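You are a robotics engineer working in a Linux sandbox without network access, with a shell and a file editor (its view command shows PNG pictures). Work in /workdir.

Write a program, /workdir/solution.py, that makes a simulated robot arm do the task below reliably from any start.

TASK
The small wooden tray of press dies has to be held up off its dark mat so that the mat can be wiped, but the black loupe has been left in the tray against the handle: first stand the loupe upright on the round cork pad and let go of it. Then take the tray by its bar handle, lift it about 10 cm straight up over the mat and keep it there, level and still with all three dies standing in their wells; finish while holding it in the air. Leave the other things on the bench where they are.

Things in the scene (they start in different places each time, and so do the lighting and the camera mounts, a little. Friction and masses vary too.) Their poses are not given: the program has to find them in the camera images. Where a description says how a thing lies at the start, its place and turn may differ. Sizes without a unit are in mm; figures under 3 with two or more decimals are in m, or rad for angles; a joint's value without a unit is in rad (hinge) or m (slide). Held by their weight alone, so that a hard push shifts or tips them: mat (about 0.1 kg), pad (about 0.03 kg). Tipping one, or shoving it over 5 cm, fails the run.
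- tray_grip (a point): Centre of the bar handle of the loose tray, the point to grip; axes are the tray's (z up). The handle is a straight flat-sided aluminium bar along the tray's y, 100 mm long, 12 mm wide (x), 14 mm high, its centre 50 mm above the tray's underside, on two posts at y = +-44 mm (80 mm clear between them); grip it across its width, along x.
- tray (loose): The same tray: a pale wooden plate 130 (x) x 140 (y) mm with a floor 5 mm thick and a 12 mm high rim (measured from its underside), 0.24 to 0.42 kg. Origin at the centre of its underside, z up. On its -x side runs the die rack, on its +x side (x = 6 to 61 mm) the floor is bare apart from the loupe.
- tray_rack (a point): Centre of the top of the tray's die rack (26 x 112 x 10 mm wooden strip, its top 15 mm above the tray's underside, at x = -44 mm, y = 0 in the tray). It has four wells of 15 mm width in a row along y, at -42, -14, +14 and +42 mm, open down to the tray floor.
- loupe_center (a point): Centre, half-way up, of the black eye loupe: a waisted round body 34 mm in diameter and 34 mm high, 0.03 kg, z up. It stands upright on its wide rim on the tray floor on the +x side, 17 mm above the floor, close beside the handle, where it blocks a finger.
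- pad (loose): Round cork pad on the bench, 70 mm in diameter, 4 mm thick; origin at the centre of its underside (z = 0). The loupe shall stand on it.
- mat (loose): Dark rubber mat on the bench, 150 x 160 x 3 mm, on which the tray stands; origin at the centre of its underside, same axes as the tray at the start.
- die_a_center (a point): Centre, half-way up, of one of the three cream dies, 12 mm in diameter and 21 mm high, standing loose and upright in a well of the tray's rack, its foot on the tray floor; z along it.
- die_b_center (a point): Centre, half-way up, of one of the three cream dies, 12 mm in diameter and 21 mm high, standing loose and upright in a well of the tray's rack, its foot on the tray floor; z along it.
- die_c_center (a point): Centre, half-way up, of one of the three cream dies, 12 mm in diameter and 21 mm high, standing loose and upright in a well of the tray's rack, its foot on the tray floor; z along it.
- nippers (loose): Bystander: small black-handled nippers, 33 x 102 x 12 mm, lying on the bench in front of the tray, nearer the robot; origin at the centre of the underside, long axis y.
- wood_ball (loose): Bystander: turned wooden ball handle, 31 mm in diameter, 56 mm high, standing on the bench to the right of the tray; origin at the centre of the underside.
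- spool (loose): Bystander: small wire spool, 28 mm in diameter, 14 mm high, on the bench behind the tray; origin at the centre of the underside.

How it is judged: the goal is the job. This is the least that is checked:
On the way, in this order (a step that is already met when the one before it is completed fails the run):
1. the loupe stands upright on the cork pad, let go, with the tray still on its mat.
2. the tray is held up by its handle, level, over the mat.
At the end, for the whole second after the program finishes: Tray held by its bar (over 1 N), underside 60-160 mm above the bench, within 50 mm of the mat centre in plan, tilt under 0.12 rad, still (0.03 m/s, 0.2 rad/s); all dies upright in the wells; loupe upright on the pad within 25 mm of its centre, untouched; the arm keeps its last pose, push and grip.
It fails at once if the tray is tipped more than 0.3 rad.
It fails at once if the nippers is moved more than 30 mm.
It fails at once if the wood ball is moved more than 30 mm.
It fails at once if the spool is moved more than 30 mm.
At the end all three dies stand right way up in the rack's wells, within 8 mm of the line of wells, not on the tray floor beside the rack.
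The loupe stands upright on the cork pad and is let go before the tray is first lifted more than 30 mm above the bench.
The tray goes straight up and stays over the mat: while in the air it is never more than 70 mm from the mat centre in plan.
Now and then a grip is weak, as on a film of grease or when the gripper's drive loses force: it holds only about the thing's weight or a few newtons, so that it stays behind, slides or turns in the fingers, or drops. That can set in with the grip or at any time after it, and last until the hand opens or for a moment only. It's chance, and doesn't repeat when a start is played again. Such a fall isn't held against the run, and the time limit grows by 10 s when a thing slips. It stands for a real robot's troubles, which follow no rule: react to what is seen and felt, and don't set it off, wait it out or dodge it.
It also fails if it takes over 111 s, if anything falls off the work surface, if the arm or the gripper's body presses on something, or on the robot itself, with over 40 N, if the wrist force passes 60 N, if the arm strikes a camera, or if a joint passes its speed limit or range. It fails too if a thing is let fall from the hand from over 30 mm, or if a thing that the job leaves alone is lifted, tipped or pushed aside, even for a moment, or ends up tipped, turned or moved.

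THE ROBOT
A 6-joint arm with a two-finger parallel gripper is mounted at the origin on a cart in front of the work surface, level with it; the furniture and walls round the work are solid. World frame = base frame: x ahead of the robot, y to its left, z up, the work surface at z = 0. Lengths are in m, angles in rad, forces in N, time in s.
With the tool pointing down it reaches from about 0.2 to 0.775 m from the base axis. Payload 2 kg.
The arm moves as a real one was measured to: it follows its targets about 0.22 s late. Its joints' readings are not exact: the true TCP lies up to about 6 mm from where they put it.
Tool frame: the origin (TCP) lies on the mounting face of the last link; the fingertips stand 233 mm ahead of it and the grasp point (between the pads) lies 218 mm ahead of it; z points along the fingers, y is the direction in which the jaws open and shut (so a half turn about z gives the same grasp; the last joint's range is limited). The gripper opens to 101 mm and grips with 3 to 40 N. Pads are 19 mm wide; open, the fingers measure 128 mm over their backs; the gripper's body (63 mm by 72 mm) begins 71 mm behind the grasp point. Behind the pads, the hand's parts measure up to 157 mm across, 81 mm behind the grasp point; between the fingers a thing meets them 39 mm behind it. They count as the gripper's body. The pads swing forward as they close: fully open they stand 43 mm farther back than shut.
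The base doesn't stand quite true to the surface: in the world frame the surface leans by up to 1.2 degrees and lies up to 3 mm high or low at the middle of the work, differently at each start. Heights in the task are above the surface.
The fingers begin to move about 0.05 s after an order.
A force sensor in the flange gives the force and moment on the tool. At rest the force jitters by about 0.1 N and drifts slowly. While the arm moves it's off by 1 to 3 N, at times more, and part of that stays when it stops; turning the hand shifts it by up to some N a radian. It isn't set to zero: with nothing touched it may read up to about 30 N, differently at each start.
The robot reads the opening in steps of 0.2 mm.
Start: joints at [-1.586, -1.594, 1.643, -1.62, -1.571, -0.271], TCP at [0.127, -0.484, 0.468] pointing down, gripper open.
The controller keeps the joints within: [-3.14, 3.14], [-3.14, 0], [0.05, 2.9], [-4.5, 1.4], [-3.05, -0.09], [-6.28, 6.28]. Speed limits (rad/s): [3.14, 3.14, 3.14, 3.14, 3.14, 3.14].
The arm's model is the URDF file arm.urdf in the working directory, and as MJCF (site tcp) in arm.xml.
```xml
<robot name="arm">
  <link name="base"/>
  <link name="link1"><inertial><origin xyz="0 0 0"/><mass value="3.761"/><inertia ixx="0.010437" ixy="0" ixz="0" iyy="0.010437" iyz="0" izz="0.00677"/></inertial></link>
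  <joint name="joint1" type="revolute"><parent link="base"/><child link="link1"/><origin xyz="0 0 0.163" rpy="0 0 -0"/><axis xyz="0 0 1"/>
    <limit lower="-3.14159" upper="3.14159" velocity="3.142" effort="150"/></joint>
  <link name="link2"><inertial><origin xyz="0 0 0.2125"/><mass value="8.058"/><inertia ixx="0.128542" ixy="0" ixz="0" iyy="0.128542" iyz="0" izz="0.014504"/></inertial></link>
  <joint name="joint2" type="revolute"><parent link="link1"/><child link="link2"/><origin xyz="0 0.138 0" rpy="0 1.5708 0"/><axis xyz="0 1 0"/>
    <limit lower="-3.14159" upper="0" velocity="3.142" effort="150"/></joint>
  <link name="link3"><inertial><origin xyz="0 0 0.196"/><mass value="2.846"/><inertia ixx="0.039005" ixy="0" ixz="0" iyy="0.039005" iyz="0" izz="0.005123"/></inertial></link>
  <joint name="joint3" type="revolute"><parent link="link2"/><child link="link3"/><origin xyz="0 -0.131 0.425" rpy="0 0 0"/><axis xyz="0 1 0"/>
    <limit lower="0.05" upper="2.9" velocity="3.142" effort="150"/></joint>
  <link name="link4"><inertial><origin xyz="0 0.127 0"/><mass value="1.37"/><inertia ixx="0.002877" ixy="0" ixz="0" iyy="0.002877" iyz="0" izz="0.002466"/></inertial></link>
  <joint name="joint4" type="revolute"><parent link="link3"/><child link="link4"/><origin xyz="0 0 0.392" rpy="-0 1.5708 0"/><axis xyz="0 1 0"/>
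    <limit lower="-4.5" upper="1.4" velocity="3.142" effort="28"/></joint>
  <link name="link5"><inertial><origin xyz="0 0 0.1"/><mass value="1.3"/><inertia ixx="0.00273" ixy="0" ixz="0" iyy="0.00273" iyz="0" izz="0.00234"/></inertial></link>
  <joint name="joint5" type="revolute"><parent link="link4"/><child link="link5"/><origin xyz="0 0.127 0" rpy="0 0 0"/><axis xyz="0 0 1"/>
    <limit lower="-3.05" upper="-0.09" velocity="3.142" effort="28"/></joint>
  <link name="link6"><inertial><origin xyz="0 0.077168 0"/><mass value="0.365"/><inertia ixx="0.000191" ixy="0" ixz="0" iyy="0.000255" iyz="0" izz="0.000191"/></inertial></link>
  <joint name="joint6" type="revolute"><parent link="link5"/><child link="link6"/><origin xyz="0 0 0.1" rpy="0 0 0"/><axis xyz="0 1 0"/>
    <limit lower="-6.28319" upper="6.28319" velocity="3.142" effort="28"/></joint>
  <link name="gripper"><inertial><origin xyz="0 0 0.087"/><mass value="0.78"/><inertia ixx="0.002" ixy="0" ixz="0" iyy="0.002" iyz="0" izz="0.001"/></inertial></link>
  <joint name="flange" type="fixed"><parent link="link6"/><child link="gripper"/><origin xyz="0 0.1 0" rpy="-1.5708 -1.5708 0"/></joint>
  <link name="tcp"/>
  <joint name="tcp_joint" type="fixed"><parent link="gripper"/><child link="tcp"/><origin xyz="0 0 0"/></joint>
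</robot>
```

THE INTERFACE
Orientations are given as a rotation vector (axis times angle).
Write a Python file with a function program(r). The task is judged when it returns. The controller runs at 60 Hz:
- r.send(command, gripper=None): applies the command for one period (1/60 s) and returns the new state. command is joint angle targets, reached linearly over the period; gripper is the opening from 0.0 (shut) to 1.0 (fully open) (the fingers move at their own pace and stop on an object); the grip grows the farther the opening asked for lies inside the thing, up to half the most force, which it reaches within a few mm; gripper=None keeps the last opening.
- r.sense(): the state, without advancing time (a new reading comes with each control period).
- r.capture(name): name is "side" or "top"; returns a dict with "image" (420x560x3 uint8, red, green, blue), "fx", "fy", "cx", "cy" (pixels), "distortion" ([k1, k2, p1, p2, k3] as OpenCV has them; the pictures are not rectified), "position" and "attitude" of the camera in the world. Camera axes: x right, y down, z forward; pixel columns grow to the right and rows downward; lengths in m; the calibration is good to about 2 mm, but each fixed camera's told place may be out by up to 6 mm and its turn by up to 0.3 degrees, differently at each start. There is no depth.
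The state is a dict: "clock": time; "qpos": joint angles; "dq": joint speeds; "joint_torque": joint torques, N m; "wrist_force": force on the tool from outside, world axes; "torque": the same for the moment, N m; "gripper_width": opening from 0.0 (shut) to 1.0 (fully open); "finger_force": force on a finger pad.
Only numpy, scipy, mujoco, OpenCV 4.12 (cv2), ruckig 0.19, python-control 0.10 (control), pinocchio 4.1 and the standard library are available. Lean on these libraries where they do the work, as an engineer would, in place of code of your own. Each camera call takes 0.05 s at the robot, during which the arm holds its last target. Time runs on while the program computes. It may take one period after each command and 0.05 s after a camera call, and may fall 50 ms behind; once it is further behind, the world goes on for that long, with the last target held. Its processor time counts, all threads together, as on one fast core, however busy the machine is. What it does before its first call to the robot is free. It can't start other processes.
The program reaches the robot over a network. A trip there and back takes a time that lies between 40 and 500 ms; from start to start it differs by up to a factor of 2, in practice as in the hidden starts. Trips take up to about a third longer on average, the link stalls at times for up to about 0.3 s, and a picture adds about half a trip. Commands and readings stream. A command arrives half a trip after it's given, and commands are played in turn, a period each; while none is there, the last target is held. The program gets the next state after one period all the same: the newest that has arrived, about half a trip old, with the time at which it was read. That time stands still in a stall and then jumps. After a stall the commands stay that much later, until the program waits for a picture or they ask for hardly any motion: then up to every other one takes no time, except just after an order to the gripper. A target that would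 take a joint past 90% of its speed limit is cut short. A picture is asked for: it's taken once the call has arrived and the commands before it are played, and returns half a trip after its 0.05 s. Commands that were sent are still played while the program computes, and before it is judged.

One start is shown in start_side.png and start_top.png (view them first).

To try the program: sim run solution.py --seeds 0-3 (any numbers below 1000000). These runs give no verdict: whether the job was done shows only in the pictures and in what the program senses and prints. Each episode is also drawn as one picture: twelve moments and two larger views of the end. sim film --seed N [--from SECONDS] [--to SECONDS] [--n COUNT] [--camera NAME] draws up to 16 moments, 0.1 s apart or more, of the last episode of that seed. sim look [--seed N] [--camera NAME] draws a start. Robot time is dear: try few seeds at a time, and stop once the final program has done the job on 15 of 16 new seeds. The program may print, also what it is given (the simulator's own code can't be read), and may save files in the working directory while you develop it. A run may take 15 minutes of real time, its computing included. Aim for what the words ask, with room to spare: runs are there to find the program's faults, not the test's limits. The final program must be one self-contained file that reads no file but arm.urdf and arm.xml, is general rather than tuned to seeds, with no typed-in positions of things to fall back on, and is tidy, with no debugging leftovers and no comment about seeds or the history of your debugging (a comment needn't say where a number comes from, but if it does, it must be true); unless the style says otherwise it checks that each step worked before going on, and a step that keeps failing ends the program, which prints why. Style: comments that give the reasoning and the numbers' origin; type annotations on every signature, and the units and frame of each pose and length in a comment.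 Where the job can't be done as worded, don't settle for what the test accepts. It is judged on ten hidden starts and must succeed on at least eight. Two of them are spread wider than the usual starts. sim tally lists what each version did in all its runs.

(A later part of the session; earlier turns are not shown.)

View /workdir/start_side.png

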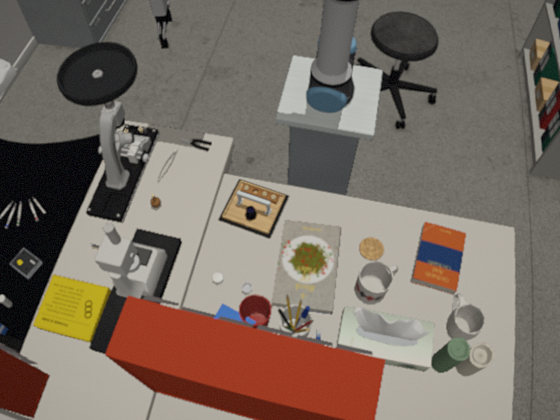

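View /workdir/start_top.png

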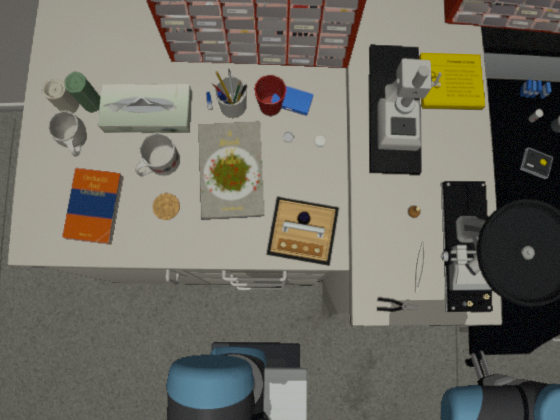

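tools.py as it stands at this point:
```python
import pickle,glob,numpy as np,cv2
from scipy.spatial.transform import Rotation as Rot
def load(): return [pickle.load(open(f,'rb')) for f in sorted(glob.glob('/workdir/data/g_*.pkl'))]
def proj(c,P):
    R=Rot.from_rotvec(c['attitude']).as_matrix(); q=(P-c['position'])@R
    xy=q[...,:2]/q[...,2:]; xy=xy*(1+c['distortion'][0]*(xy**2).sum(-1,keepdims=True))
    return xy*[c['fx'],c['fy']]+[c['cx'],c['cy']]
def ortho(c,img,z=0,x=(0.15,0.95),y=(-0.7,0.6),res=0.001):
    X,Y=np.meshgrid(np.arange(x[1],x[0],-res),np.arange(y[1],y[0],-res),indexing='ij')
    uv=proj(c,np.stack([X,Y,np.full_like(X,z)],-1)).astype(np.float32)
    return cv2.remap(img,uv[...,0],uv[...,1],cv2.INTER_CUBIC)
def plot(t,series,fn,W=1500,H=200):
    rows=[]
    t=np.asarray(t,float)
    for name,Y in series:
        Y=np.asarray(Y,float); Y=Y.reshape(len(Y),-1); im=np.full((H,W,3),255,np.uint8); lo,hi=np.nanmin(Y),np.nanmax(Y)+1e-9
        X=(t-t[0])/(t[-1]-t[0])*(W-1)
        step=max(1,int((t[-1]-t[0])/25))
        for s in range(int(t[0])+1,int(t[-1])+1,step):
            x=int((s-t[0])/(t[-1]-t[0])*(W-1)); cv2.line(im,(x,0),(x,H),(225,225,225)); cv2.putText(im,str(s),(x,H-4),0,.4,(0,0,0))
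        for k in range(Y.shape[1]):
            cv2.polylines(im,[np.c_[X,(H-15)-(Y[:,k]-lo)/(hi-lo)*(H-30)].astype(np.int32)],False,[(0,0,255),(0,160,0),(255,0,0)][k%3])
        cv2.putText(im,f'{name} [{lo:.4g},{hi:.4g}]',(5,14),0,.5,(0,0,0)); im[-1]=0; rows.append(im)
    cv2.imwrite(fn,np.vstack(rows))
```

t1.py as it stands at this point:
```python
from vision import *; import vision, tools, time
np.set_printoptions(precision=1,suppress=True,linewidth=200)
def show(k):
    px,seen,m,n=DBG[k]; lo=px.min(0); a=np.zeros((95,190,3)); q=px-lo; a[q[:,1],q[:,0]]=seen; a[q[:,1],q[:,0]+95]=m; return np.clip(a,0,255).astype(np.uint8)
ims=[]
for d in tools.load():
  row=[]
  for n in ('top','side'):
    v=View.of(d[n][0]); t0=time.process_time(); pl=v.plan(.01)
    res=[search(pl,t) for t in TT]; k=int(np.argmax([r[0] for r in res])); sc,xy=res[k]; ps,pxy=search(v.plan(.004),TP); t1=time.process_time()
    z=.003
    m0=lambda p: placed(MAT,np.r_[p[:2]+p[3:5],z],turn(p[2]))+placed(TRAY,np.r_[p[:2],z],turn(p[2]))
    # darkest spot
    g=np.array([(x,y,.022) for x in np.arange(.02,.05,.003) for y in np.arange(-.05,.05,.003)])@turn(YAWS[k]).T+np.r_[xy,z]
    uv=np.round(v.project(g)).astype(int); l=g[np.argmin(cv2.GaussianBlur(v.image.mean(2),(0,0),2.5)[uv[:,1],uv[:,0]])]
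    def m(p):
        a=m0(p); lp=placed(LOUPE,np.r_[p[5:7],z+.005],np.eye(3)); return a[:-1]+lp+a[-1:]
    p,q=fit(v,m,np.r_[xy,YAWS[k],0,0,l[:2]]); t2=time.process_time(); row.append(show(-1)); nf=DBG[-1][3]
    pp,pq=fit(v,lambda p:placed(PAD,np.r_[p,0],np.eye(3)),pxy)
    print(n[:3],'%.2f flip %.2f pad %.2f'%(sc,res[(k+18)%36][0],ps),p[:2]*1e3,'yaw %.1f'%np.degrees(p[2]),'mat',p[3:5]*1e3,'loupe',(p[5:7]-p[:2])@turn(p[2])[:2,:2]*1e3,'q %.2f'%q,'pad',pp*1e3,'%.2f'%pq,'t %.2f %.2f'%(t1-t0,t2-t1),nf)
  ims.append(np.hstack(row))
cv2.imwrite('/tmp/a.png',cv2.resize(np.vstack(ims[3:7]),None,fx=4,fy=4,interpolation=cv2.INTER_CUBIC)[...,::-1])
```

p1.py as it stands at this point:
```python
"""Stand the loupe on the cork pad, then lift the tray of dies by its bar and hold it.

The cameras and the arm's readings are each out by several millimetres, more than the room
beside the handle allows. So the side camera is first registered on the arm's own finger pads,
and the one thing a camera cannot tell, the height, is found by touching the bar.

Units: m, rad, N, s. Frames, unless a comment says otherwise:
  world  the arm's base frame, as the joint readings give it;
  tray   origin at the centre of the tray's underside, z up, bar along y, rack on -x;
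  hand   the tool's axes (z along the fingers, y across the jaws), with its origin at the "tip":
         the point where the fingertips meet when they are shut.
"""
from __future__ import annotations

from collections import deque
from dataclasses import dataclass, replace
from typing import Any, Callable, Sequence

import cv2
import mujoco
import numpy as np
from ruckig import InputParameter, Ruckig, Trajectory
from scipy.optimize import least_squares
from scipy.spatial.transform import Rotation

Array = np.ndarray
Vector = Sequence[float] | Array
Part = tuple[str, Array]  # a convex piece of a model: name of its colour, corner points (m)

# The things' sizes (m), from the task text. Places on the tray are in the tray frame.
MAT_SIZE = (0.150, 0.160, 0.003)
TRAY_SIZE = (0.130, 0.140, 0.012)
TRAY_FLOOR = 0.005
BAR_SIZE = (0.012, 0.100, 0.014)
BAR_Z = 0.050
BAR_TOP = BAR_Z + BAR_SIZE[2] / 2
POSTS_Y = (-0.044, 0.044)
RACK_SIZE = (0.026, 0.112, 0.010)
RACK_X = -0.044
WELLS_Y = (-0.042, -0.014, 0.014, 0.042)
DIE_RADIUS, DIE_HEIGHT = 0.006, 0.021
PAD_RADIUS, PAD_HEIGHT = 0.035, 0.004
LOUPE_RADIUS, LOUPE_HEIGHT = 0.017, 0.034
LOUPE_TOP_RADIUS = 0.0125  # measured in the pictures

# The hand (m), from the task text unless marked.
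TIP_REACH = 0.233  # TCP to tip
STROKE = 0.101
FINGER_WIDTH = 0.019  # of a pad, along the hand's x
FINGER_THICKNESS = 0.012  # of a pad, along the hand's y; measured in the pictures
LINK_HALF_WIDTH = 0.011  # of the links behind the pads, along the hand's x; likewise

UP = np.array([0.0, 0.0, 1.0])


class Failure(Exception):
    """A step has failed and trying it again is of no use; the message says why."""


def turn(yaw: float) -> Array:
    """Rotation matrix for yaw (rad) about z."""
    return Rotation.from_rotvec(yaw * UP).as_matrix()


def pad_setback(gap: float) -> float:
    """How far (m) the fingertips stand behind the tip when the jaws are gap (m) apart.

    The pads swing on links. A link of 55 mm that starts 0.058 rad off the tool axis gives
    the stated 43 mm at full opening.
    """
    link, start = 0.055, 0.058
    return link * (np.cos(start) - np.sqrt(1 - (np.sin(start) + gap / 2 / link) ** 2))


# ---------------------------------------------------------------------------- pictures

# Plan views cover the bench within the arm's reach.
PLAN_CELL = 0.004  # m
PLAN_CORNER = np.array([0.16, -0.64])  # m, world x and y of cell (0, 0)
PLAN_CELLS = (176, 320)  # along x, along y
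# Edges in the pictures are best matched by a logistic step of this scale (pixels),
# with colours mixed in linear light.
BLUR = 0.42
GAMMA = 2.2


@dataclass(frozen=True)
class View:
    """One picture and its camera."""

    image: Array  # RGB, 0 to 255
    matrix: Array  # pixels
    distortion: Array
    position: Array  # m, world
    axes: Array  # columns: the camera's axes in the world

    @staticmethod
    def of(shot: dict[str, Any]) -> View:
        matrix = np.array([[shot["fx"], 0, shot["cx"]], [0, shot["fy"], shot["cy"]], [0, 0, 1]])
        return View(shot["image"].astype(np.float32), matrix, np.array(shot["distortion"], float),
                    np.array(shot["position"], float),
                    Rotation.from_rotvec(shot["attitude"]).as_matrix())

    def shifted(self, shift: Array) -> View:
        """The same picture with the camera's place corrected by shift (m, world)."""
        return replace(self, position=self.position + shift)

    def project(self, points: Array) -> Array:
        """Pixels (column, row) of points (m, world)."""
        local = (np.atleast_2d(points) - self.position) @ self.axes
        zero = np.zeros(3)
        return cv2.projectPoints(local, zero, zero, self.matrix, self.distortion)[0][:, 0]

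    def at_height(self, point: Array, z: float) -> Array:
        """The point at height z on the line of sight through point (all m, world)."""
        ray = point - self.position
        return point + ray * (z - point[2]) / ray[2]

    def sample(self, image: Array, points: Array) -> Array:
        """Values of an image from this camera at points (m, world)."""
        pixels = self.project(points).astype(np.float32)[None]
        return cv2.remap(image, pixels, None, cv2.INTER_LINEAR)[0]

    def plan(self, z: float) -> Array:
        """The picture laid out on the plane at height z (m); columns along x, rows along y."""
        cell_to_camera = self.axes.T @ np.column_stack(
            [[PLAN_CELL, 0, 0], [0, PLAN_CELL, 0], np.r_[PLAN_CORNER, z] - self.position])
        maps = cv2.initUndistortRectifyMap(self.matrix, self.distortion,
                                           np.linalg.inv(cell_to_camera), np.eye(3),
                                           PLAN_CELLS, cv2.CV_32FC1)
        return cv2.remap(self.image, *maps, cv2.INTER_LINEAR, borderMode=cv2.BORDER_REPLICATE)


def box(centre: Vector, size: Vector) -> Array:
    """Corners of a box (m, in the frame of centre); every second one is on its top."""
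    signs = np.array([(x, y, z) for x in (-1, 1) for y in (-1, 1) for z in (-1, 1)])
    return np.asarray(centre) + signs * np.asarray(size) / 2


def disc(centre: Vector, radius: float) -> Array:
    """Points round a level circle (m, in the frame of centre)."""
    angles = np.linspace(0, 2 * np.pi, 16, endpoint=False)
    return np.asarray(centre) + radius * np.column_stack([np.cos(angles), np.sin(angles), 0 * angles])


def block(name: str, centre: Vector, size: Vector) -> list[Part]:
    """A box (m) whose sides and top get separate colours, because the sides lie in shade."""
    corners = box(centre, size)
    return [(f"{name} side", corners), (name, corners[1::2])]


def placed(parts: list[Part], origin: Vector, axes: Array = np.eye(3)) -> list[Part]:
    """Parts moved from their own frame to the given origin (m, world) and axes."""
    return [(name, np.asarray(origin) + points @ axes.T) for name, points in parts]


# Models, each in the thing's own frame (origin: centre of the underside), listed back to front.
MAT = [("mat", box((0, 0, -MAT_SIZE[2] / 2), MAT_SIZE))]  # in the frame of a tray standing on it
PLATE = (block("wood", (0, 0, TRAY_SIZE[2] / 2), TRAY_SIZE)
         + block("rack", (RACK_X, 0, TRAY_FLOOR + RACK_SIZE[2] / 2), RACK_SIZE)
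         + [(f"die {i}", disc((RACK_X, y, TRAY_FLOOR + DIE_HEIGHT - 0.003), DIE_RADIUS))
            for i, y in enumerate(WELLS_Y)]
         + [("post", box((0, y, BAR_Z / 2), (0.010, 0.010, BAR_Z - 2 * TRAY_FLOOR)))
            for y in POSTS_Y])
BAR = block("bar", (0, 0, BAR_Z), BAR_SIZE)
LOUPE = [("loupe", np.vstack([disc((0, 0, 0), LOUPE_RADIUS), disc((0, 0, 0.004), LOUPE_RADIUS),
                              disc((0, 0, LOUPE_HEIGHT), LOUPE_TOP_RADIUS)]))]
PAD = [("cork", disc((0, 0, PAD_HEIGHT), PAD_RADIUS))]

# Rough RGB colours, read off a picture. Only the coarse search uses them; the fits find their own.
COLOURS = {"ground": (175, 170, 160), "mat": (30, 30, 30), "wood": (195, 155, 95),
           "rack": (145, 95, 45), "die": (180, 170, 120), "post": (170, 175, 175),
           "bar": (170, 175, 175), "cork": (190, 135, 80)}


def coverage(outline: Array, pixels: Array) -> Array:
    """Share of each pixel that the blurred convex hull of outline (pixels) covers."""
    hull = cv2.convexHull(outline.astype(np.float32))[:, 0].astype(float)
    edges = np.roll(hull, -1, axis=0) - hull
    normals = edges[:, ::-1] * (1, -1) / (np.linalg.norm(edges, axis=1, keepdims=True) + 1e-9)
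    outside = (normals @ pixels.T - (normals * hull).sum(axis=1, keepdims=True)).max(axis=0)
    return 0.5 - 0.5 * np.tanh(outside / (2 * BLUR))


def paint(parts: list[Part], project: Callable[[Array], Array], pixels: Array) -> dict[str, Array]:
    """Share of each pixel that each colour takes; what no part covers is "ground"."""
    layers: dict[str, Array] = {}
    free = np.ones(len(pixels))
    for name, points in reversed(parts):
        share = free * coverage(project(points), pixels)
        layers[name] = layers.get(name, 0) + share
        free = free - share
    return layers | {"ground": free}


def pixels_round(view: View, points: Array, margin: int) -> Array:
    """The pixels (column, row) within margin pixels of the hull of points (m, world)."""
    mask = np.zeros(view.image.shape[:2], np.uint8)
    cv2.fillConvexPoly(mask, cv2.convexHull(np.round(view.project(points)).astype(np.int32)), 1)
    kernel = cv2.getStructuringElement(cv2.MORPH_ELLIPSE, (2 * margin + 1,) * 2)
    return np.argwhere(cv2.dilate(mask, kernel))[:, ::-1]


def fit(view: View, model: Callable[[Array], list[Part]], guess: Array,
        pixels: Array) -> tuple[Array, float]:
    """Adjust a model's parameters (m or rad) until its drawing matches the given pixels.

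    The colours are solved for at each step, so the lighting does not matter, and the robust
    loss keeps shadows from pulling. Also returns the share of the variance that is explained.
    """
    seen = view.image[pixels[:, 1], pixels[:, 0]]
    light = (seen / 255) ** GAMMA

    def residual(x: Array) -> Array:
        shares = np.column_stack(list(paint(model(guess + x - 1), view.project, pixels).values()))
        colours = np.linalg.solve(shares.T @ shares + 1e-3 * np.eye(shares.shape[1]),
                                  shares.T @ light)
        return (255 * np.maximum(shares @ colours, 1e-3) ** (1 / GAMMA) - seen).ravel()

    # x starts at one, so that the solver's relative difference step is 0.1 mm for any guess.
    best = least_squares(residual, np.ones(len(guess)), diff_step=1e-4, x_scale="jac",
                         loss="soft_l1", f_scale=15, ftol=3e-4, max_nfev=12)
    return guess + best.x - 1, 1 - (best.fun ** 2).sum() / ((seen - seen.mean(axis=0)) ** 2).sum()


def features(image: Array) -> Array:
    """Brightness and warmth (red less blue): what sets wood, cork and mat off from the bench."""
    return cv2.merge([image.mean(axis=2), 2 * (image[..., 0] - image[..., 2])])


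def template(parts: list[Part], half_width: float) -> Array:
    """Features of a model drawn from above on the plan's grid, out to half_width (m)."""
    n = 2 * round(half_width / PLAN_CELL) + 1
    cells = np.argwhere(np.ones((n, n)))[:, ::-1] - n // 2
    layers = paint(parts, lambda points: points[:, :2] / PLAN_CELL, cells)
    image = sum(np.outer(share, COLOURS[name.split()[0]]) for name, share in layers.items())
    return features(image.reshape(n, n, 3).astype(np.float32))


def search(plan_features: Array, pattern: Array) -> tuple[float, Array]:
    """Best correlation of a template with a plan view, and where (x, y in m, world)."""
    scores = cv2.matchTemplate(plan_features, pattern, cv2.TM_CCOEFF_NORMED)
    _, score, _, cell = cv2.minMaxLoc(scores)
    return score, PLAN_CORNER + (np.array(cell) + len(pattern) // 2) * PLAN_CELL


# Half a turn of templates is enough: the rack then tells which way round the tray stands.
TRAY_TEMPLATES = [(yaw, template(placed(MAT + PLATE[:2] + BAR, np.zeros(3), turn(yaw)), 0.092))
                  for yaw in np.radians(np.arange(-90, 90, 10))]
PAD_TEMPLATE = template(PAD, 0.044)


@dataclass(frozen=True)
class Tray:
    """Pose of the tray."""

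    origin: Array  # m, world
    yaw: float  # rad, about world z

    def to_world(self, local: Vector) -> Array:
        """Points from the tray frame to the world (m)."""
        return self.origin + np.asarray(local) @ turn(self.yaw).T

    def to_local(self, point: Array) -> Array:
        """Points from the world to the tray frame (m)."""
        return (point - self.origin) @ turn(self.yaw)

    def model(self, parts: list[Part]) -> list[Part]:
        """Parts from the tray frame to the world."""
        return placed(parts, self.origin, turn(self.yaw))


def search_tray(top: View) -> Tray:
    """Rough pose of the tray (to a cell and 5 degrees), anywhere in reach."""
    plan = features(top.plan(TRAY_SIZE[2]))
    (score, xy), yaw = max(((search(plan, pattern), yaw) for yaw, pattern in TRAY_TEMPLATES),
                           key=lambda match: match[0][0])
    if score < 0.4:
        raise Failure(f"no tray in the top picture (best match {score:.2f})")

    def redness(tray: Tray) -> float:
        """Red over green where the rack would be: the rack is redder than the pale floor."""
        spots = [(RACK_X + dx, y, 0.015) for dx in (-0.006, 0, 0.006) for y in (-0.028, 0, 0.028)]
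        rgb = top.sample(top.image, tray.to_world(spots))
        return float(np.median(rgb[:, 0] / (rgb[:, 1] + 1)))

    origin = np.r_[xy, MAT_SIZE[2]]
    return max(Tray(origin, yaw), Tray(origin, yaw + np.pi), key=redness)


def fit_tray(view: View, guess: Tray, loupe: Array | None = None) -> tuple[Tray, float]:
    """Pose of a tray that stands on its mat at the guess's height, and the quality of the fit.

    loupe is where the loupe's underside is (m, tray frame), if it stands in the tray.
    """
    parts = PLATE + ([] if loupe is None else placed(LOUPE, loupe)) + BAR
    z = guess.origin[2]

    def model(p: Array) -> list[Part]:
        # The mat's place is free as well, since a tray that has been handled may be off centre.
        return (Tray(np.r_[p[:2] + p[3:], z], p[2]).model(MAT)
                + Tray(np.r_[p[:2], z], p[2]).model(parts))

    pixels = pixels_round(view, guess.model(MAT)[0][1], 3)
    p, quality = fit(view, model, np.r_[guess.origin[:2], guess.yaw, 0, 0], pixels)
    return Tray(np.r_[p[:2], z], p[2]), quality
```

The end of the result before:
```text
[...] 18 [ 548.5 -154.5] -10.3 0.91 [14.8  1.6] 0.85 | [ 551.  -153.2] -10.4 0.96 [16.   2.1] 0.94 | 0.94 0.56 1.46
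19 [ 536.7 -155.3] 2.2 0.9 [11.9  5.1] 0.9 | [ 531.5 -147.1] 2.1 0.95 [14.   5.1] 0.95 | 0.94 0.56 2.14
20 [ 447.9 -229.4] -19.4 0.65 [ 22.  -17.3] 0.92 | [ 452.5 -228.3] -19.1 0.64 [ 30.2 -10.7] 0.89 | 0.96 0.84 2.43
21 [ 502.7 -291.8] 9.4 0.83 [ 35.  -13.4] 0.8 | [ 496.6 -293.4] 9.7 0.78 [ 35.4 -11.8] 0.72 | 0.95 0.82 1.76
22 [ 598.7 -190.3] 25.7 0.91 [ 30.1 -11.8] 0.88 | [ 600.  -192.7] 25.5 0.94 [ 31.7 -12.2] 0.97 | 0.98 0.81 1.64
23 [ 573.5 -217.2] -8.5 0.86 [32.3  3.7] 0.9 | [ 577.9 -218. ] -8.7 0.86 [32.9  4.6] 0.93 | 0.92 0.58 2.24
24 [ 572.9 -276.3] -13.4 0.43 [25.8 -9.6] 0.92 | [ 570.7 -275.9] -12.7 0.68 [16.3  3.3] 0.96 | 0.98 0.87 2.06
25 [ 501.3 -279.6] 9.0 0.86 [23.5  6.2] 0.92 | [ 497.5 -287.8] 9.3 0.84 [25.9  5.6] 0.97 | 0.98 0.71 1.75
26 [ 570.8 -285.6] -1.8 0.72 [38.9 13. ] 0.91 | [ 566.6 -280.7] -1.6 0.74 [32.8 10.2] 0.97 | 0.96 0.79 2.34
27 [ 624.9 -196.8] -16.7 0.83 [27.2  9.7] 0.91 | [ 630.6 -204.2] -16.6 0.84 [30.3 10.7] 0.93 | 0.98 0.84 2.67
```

```bash
cd /workdir; python -c "
from tools import *
D=load(); d=D[5]; rows=[]
for n in ('top','side'):
  o=[]
  for z in (.08,.16,.24,.30):
    c=d[n][0]; im=ortho(c,c['image'],z=z,x=(.55,.95),y=(-.6,-.2)).copy()
    for k in range(0,400,50): cv2.line(im,(0,k),(400,k),(0,255,255)); cv2.line(im,(k,0),(k,400),(0,255,255)); cv2.putText(im,'%.2f'%(.95-k/1e3),(0,k),0,.4,(255,0,0)); cv2.putText(im,'%.2f'%(-.2-k/1e3),(k,395),0,.4,(255,0,0))
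    o.append(im)
  rows.append(np.hstack(o))
o=[]
for i,xy in ((20,(.45,-.23)),(24,(.57,-.275)),(26,(.57,-.28)),(21,(.5,-.29))):
    c=D[i]['side'][0]; u,v=proj(c,np.r_[xy,0]); o.append(cv2.warpAffine(c['image'],np.array([[4,0,200-4*u],[0,4,200-4*v]]),(400,400),flags=cv2.INTER_CUBIC))
cv2.imwrite('/tmp/a.png',np.vstack(rows+[np.hstack(o)])[...,::-1])
"
```

View /tmp/a.png

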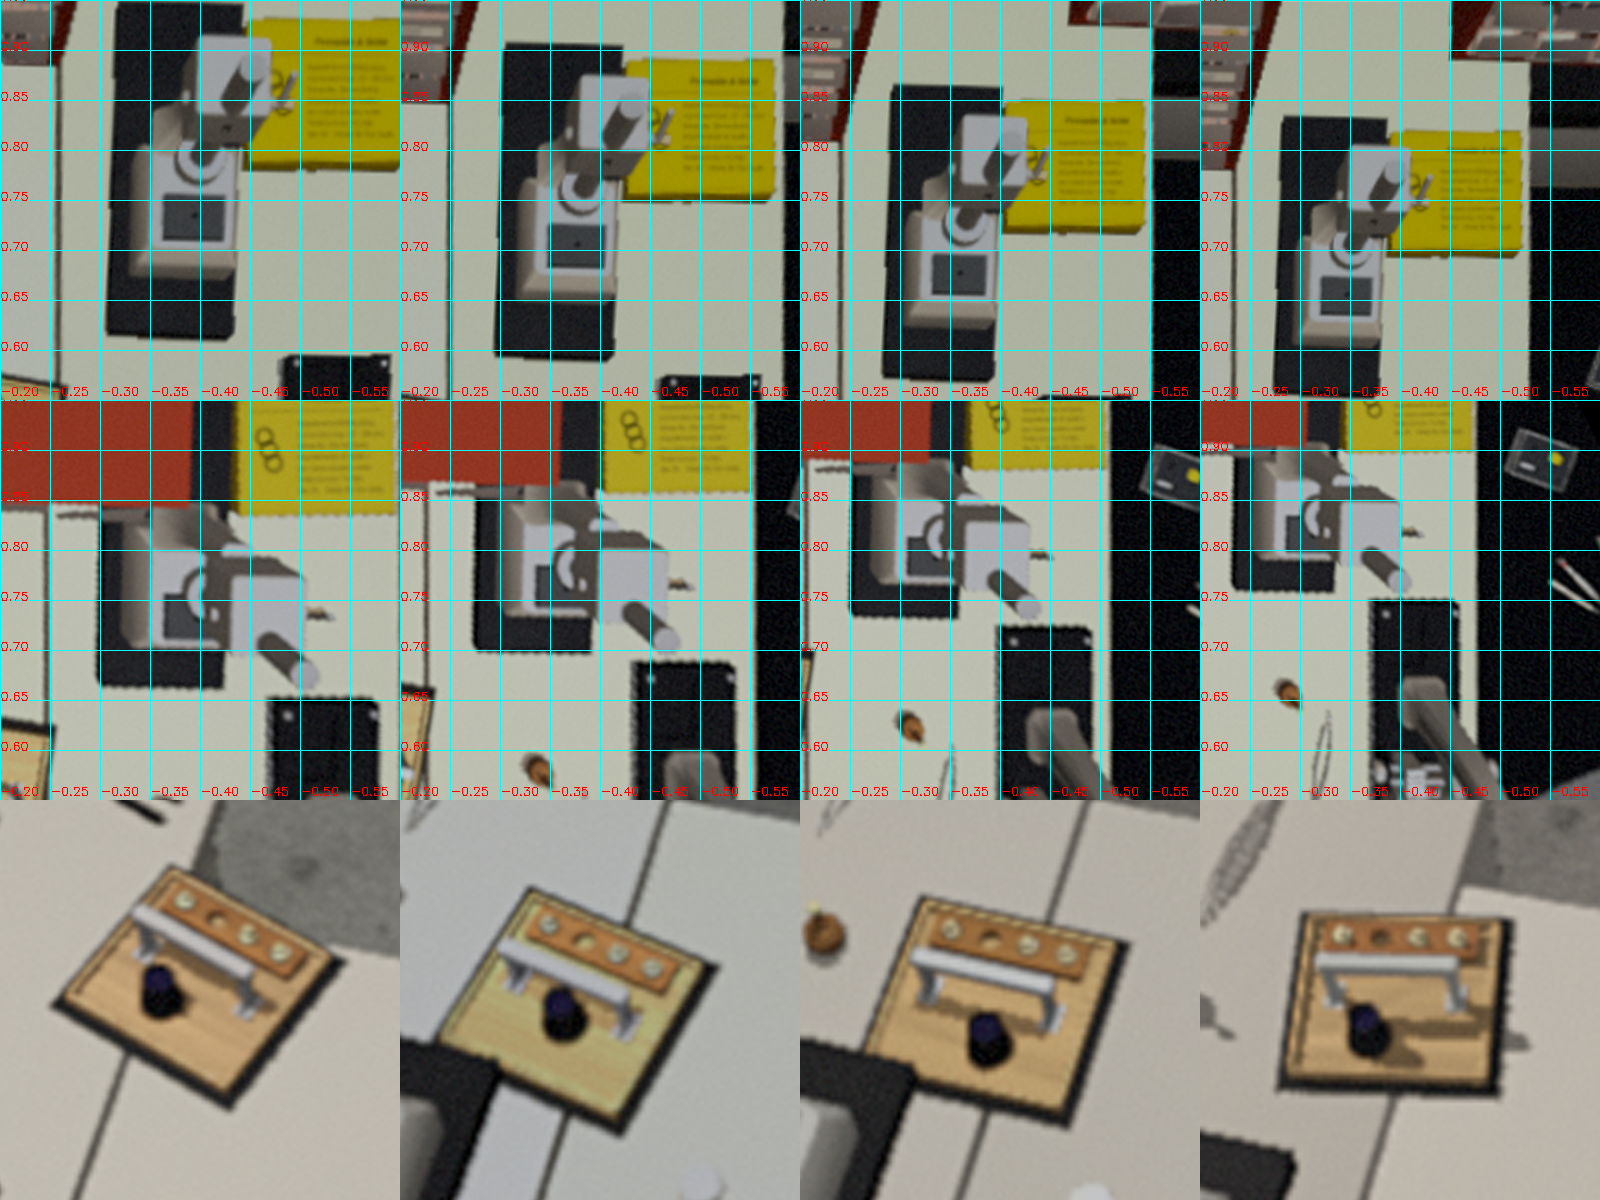

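```bash
cd /workdir; python - <<'E'
s=open('p1.py').read()
s=s[:s.index("def fit_tray")]
s=s.replace('''LOUPE = [("loupe", np.vstack([disc((0, 0, 0), LOUPE_RADIUS), disc((0, 0, 0.004), LOUPE_RADIUS),
                              disc((0, 0, LOUPE_HEIGHT), LOUPE_TOP_RADIUS)]))]''','''LOUPE = [("loupe", np.vstack([disc((0, 0, 0), LOUPE_RADIUS), disc((0, 0, 0.004), LOUPE_RADIUS),
                              disc((0, 0, LOUPE_HEIGHT), LOUPE_TOP_RADIUS)])),
         ("lens", disc((0, 0, LOUPE_HEIGHT), 0.010))]''')
s=s.replace('"cork": (190, 135, 80)}','"cork": (190, 135, 80), "loupe": (10, 10, 10),\n           "lens": (25, 20, 50), "finger": (10, 10, 10)}')
s=s.replace('''def template(parts''','''def sketch(layers: dict[str, Array]) -> Array:
    """Painted pixels in the rough colours."""
    return sum(np.outer(share, COLOURS[name.split()[0]]) for name, share in layers.items())


def snap(view: View, parts: list[Part], pixels: Array, reach: int) -> Array:
    """Level shift (m, world) that best lays a model on the picture, out to reach pixels.

    A fit converges only from a pixel or two away; this brings it that near.
    """
    drawn = features(sketch(paint(parts, view.project, pixels))[None].astype(np.float32))[0]
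    drawn -= drawn.mean(axis=0)
    padded = np.pad(features(view.image), ((reach, reach), (reach, reach), (0, 0)), mode="edge")

    def correlation(offset: Array) -> float:
        seen = padded[pixels[:, 1] + offset[1], pixels[:, 0] + offset[0]]
        return (seen * drawn).sum() / (np.linalg.norm(seen - seen.mean(axis=0)) + 1e-6)

    shift = max(np.argwhere(np.ones((2 * reach + 1,) * 2)), key=correlation) - reach
    centre = parts[0][1].mean(axis=0)
    at, along_x, along_y = view.project(centre + 0.01 * np.array([(0, 0, 0), (1, 0, 0), (0, 1, 0)]))
    return np.r_[0.01 * np.linalg.solve(np.column_stack([along_x - at, along_y - at]), shift), 0]


def template(parts''')
s=s.replace('''    layers = paint(parts, lambda points: points[:, :2] / PLAN_CELL, cells)
    image = sum(np.outer(share, COLOURS[name.split()[0]]) for name, share in layers.items())
''','''    image = sketch(paint(parts, lambda points: points[:, :2] / PLAN_CELL, cells))
''')
s+='''def fit_tray(view: View, guess: Tray, loupe: Array | None = None,
             mat: Tray | None = None) -> Tray:
    """Pose of the tray at the guess's height.

    loupe is the loupe's underside (m, tray frame), if it is known to stand in the tray. mat is
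    the pose in which the tray is centred on the mat; without it, it is taken to be centred still.
    """
    parts = PLATE + ([] if loupe is None else placed(LOUPE, loupe)) + BAR

    def model(p: Array) -> list[Part]:
        tray = Tray(np.r_[p[:2], guess.origin[2]], p[2])
        return (mat or tray).model(MAT) + tray.model(parts)

    shift = snap(view, guess.model(MAT + parts), pixels_round(view, guess.model(MAT)[0][1], 2), 8)
    guess = replace(guess, origin=guess.origin + shift)
    p, quality = fit(view, model, np.r_[guess.origin[:2], guess.yaw],
                     pixels_round(view, guess.model(MAT)[0][1], 3))
    print('  tray q %.2f'%quality) #DEV
    if quality < 0.35:
        raise Failure(f"the tray is not where or as it should be (fit {quality:.2f})")
    return Tray(np.r_[p[:2], guess.origin[2]], p[2])


def darkest(view: View, points: Array) -> Array:
    """Of the points (m, world), the one in the darkest loupe-sized patch of the picture."""
    grey = cv2.GaussianBlur(view.image.mean(axis=2), (0, 0), 3)
    return points[np.argmin(view.sample(grey, points))]


def grid(xs: Array, ys: Array, z: float) -> Array:
    """All points (m) with the given coordinates."""
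    return np.array([(x, y, z) for x in xs for y in ys])


def search_loupe_in_tray(view: View, tray: Tray) -> Array:
    """Rough place of the loupe's underside (m, tray frame) on the tray's floor."""
    floor = grid(np.arange(-0.014, 0.046, 0.002), np.arange(-0.05, 0.051, 0.002), TRAY_FLOOR)
    rise = 0.012 * UP  # the silhouette's centre lies about this far up the cone
    return tray.to_local(darkest(view, tray.to_world(floor + rise))) - rise


def fit_loupe(view: View, guess: Array, behind: list[Part],
              in_front: list[Part]) -> tuple[Array, float]:
    """Underside (m, world) of the upright loupe at the guess's height, and the fit's quality."""
    def model(p: Array) -> list[Part]:
        return behind + placed(LOUPE, np.r_[p, guess[2]]) + in_front

    p, quality = fit(view, model, guess[:2], pixels_round(view, guess + LOUPE[0][1], 4))
    return np.r_[p, guess[2]], quality


def fit_pad(view: View, guess: Array) -> Array:
    """Underside (m, world) of the bare pad at the guess's height."""
    guess = guess + snap(view, placed(PAD, guess), pixels_round(view, guess + PAD[0][1], 3), 8)
    p, quality = fit(view, lambda p: placed(PAD, np.r_[p, guess[2]]), guess[:2],
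                     pixels_round(view, guess + PAD[0][1], 3))
    if quality < 0.4:
        raise Failure(f"no cork pad in the pictures (fit {quality:.2f})")
    return np.r_[p, guess[2]]


def fingers(gap: float, length: float) -> list[Part]:
    """The last length (m) of both finger pads, in the hand frame, with the jaws gap (m) apart."""
    return [("finger", box((0, side * (gap + FINGER_THICKNESS) / 2, -pad_setback(gap) - length / 2),
                           (FINGER_WIDTH, FINGER_THICKNESS, length))) for side in (-1, 1)]


def fit_fingers(view: View, tip: Array, axes: Array, gap: float) -> tuple[Array, float]:
    """Where the picture puts the tip (m, world, at the given tip's height); the fit's quality."""
    # Dividing by the closed picture takes out the ground and the arm's broad shadow, and leaves
    # only dark things narrower than the kernel, such as the pads (about 5 pixels).
    grey = view.image.mean(axis=2)
    kernel = cv2.getStructuringElement(cv2.MORPH_ELLIPSE, (11, 11))
    ground = cv2.morphologyEx(cv2.GaussianBlur(grey, (0, 0), 0.7), cv2.MORPH_CLOSE, kernel)
    view = replace(view, image=cv2.merge([170 * grey / np.maximum(ground, 1)] * 3))

    def model(p: Array) -> list[Part]:
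        return placed(fingers(gap, 0.05), np.r_[p, tip[2]], axes)

    def pixels(at: Array) -> Array:
        # Only the pads' ends: farther up they run into the links.
        ends = placed(fingers(gap, 0.001), at + np.r_[0, 0, -0.003], axes)
        return np.vstack([pixels_round(view, points, 4) for _, points in ends])

    guess = tip + snap(view, model(tip[:2]), pixels(tip), 7)
    p, quality = fit(view, model, guess[:2], pixels(guess))
    return np.r_[p, tip[2]], quality


'''
open('p1.py','w').write(s)
E
cat > p2.py <<'E'
# ---------------------------------------------------------------------------- the arm

PERIOD = 1 / 60  # s
MODEL = mujoco.MjModel.from_xml_path("arm.xml")


def hand_down(yaw: float, lean: float = 0.0) -> Array:
    """Axes (world) of the hand pointing down, with its jaws across the direction yaw (rad).

    lean (rad) tips the wrist end of the hand towards that direction.
    """
    return Rotation.from_euler("ZYX", [yaw, lean, np.pi]).as_matrix()


class Arm:
    """Straight-line moves, grips and touches, on top of the streamed joint interface."""

    def __init__(self, robot: Any) -> None:
        self.robot = robot
        self.data = mujoco.MjData(MODEL)
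        self.state = robot.sense()
        self.joints = np.array(self.state["qpos"])  # rad, the last target
        self.tip, self.axes = self.kinematics(self.joints)  # m, world, the last target
        self.opening = float(np.clip(self.state["gripper_width"], 0, 1)) * STROKE  # m, last order
        self.forces = deque([self.state["wrist_force"]], maxlen=20)  # N, world, newest last

    def kinematics(self, joints: Array) -> tuple[Array, Array]:
        """Tip (m, world) and hand axes for joint angles (rad)."""
        self.data.qpos[:] = joints
        mujoco.mj_kinematics(MODEL, self.data)
        axes = self.data.site("tcp").xmat.reshape(3, 3).copy()
        return self.data.site("tcp").xpos + TIP_REACH * axes[:, 2], axes

    def solve(self, tip: Array, axes: Array) -> Array:
        """Joint angles (rad) near the last target for a tip (m, world) and axes, by Newton steps."""
        joints, jacobian = self.joints.copy(), np.zeros((6, 6))
        for _ in range(8):
            at, now = self.kinematics(joints)
            error = np.r_[tip - at, Rotation.from_matrix(axes @ now.T).as_rotvec()]
            if np.abs(error).max() < 1e-5:
                if np.all((MODEL.jnt_range[:, 0] < joints) & (joints < MODEL.jnt_range[:, 1])):
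                    return joints
                break
            mujoco.mj_comPos(MODEL, self.data)
            mujoco.mj_jac(MODEL, self.data, jacobian[:3], jacobian[3:], at, MODEL.site_bodyid[0])
            joints += np.linalg.solve(jacobian, error)
        raise Failure(f"the arm cannot reach {tip.round(3)}")

    @property
    def gap(self) -> float:
        """Measured distance between the pads (m)."""
        return self.state["gripper_width"] * STROKE

    @property
    def measured_tip(self) -> Array:
        """Tip (m, world) by the newest joint readings."""
        return self.kinematics(self.state["qpos"])[0]

    def force(self, count: int) -> Array:
        """Wrist force (N, world), averaged over the newest count readings."""
        return np.mean(list(self.forces)[-count:], axis=0)

    def send(self) -> None:
        """Send the targets for one period."""
        clock = self.state["clock"]
        self.state = self.robot.send(self.joints, gripper=self.opening / STROKE)
        if self.state["clock"] > clock:
            self.forces.append(self.state["wrist_force"])

    def step(self, tip: Array, axes: Array) -> None:
        """Send a new tip (m, world) and axes for one period."""
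        self.joints, self.tip, self.axes = self.solve(tip, axes), tip, axes
        self.send()

    def wait(self, seconds: float) -> None:
        """Hold still until the readings' own clock has run on, which rides out link stalls."""
        end = self.state["clock"] + seconds
        while self.state["clock"] < end:
            self.send()

    def settle(self) -> None:
        """Hold until the lagging arm has come within 0.001 rad of its target, 2 s at most."""
        end = self.state["clock"] + 2
        while np.abs(self.state["qpos"] - self.joints).max() > 0.001 and self.state["clock"] < end:
            self.send()

    def move(self, tip: Array, axes: Array | None = None, speed: float = 0.3,
             stop: Callable[[], bool] | None = None) -> bool:
        """Move straight to tip (m, world) and axes at up to speed (m/s); False if stop ends it."""
        start, start_axes = self.tip, self.axes
        rotation = Rotation.from_matrix((start_axes if axes is None else axes) @ start_axes.T).as_rotvec()
        # A radian of turning counts as 0.2 m, which keeps the wrist under half its speed limit.
        length = max(np.linalg.norm(tip - start), 0.2 * np.linalg.norm(rotation), 1e-6)
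        request, profile = InputParameter(1), Trajectory(1)
        request.target_position = [length]
        request.max_velocity, request.max_acceleration = [speed], [3 * speed]
        request.max_jerk = [20 * speed]
        Ruckig(1).calculate(request, profile)
        for time in np.arange(PERIOD, profile.duration + PERIOD, PERIOD):
            share = profile.at_time(min(time, profile.duration))[0][0] / length
            self.step(start + share * (tip - start),
                      Rotation.from_rotvec(share * rotation).as_matrix() @ start_axes)
            if stop is not None and stop():
                return False
        return True

    def jaws(self, opening: float, speed: float = 0.15) -> None:
        """Order the jaws to opening (m) at speed (m/s), and wait until they have stopped."""
        while self.opening != opening:
            self.opening = float(np.clip(opening, self.opening - speed * PERIOD, self.opening + speed * PERIOD))
            self.send()
        self.wait(0.9)

    def feel_down(self, lowest: float, speed: float = 0.004, threshold: float=3.0) -> float | None:
        """Lower the tip until it meets something, but not below lowest (m, world z)."""
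        self.settle()
        self.wait(0.3)
        rest = self.force(20)[2]
        while self.measured_tip[2] > lowest + 0.0003:
            z = max(self.tip[2] - speed * PERIOD, self.measured_tip[2] - 0.002, lowest)
            self.step(np.r_[self.tip[:2], min(z, self.tip[2])], self.axes)
            if self.force(3)[2] - rest > threshold:
                contact = self.measured_tip[2]
                self.move(np.r_[self.tip[:2], contact + 0.0005], speed=0.03)
                return contact
        return None

    def look(self, camera: str) -> View:
        """A picture, taken once the arm stands still."""
        self.settle()
        view = View.of(self.robot.capture(camera))
        self.send()
        return view


E
cat > devwrap.py <<'E'

import pickle as _pk, time as _tm
np.set_printoptions(precision=4,suppress=True,linewidth=200)
_prog=program
class _R:
    def __init__(s,r): s.r=r; s.log=[]; s.pics=[]
    def send(s,q,gripper=None):
        st=s.r.send(q,gripper); s.log.append((np.array(q),gripper,st)); return st
    def sense(s): return s.r.sense()
    def capture(s,n):
        c=s.r.capture(n); s.pics.append((n,s.r.sense(),c)); return c
def program(r):
    w=_R(r); fn='/workdir/data/r_%d.pkl'%_tm.time_ns(); print(fn)
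    try: _prog(w)
    finally: _pk.dump((w.log,w.pics),open(fn,'wb'))
E
cat > exp.py <<'E'
def program(r):
    arm=Arm(r); top=arm.look('top'); side=arm.look('side')
    g=search_tray(top); tt=fit_tray(top,g); ts=fit_tray(side,tt); l=search_loupe_in_tray(side,ts); ts=fit_tray(side,ts,l)
    lp,q=fit_loupe(side,ts.to_world(l),ts.model(PLATE),ts.model(BAR)); l=ts.to_local(lp); print('t',r.sense()['clock'],ts,l,q)
    spot=ts.origin+[-.03,.14,.08]; d=side.position-spot; arm.opening=.05
    arm.move(spot+[0,0,.1],hand_down(np.arctan2(d[1],d[0]))); arm.move(spot)
    v=arm.look('side'); seen,q=fit_fingers(v,arm.tip,arm.axes,arm.gap); shift=arm.tip-seen; print('shift',shift,q)
    side=side.shifted(shift); ts=replace(ts,origin=ts.origin+shift)
    arm.opening=0; arm.move(ts.to_world((0,0,.09)),hand_down(ts.yaw)); arm.move(ts.to_world((0,0,BAR_TOP+.012)),speed=.1)
    z=arm.feel_down(ts.origin[2]+BAR_TOP-.014); print('touch',z-BAR_TOP,arm.state['clock'])
    ts=replace(ts,origin=side.at_height(ts.origin,z-BAR_TOP)); print(ts)
    arm.move(ts.to_world((0,0,.075)),speed=.1); arm.opening=.05
    arm.move(ts.to_world((l[0],l[1],.075)))
    for h in (.030,.024,.018,.012,.006):
        arm.move(ts.to_world((l[0],l[1],.005+h-.002)),speed=.05); arm.settle(); arm.jaws(.02,.03); print(h,arm.gap,arm.state['finger_force'],arm.state['clock']); arm.jaws(.05)
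    # slow close on the bar, beside the loupe's place is blocked, so grip high
    arm.move(ts.to_world((l[0],l[1],.075)),speed=.1); arm.opening=.03
    arm.move(ts.to_world((0,0,.075)),hand_down(ts.yaw+np.pi/2)); arm.move(ts.to_world((0,0,.045)),speed=.05); arm.settle(); arm.wait(.5)
    arm.jaws(.004,.006); print(arm.gap,arm.state['finger_force']); arm.jaws(0); print(arm.gap,arm.state['finger_force']); arm.jaws(.03)
E
cat p1.py p2.py exp.py devwrap.py > dev.py; sim run dev.py --seeds 3
```

```text
seed 3: ran (47.73 s, 0.35 s of it while the program computed)
  peaks (forces smoothed over 0.04 s; joint_speed as a share of its limit): {'wrist_N': 24.73, 'joint_speed': 0.49}
  printed:
    /workdir/data/r_1799218445294782747.pkl
      tray q 0.72
      tray q 0.57
      tray q 0.83
    t 1.15 Tray(origin=array([ 0.5312, -0.306 ,  0.003 ]), yaw=np.float64(0.2671349733698336)) [0.0288 0.004  0.005 ] 0.8528659355392783
    shift [ 0.0003 -0.003   0.    ] 0.882125096688861
    touch 0.003668778855330311 11.8
    Tray(origin=array([ 0.5318, -0.3087,  0.0037]), yaw=np.float64(0.2671349733698336))
    0.03 0.03372678571428572 4.635232016444206 16.7667
    0.024 0.033065476190476194 18.56084054801613 20.8
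    0.018 0.033892113095238104 7.113204672932625 24.85
    0.012 0.033561458333333336 17.870785295963287 28.9
    0.006 0.03372678571428572 17.93926030397415 32.9333
    0.011076934523809524 16.645090184306355
    0.011076934523809524 16.645211590266626
seed 3 drawn, picture: /workdir/pics/film_31_3.png
1 run
```

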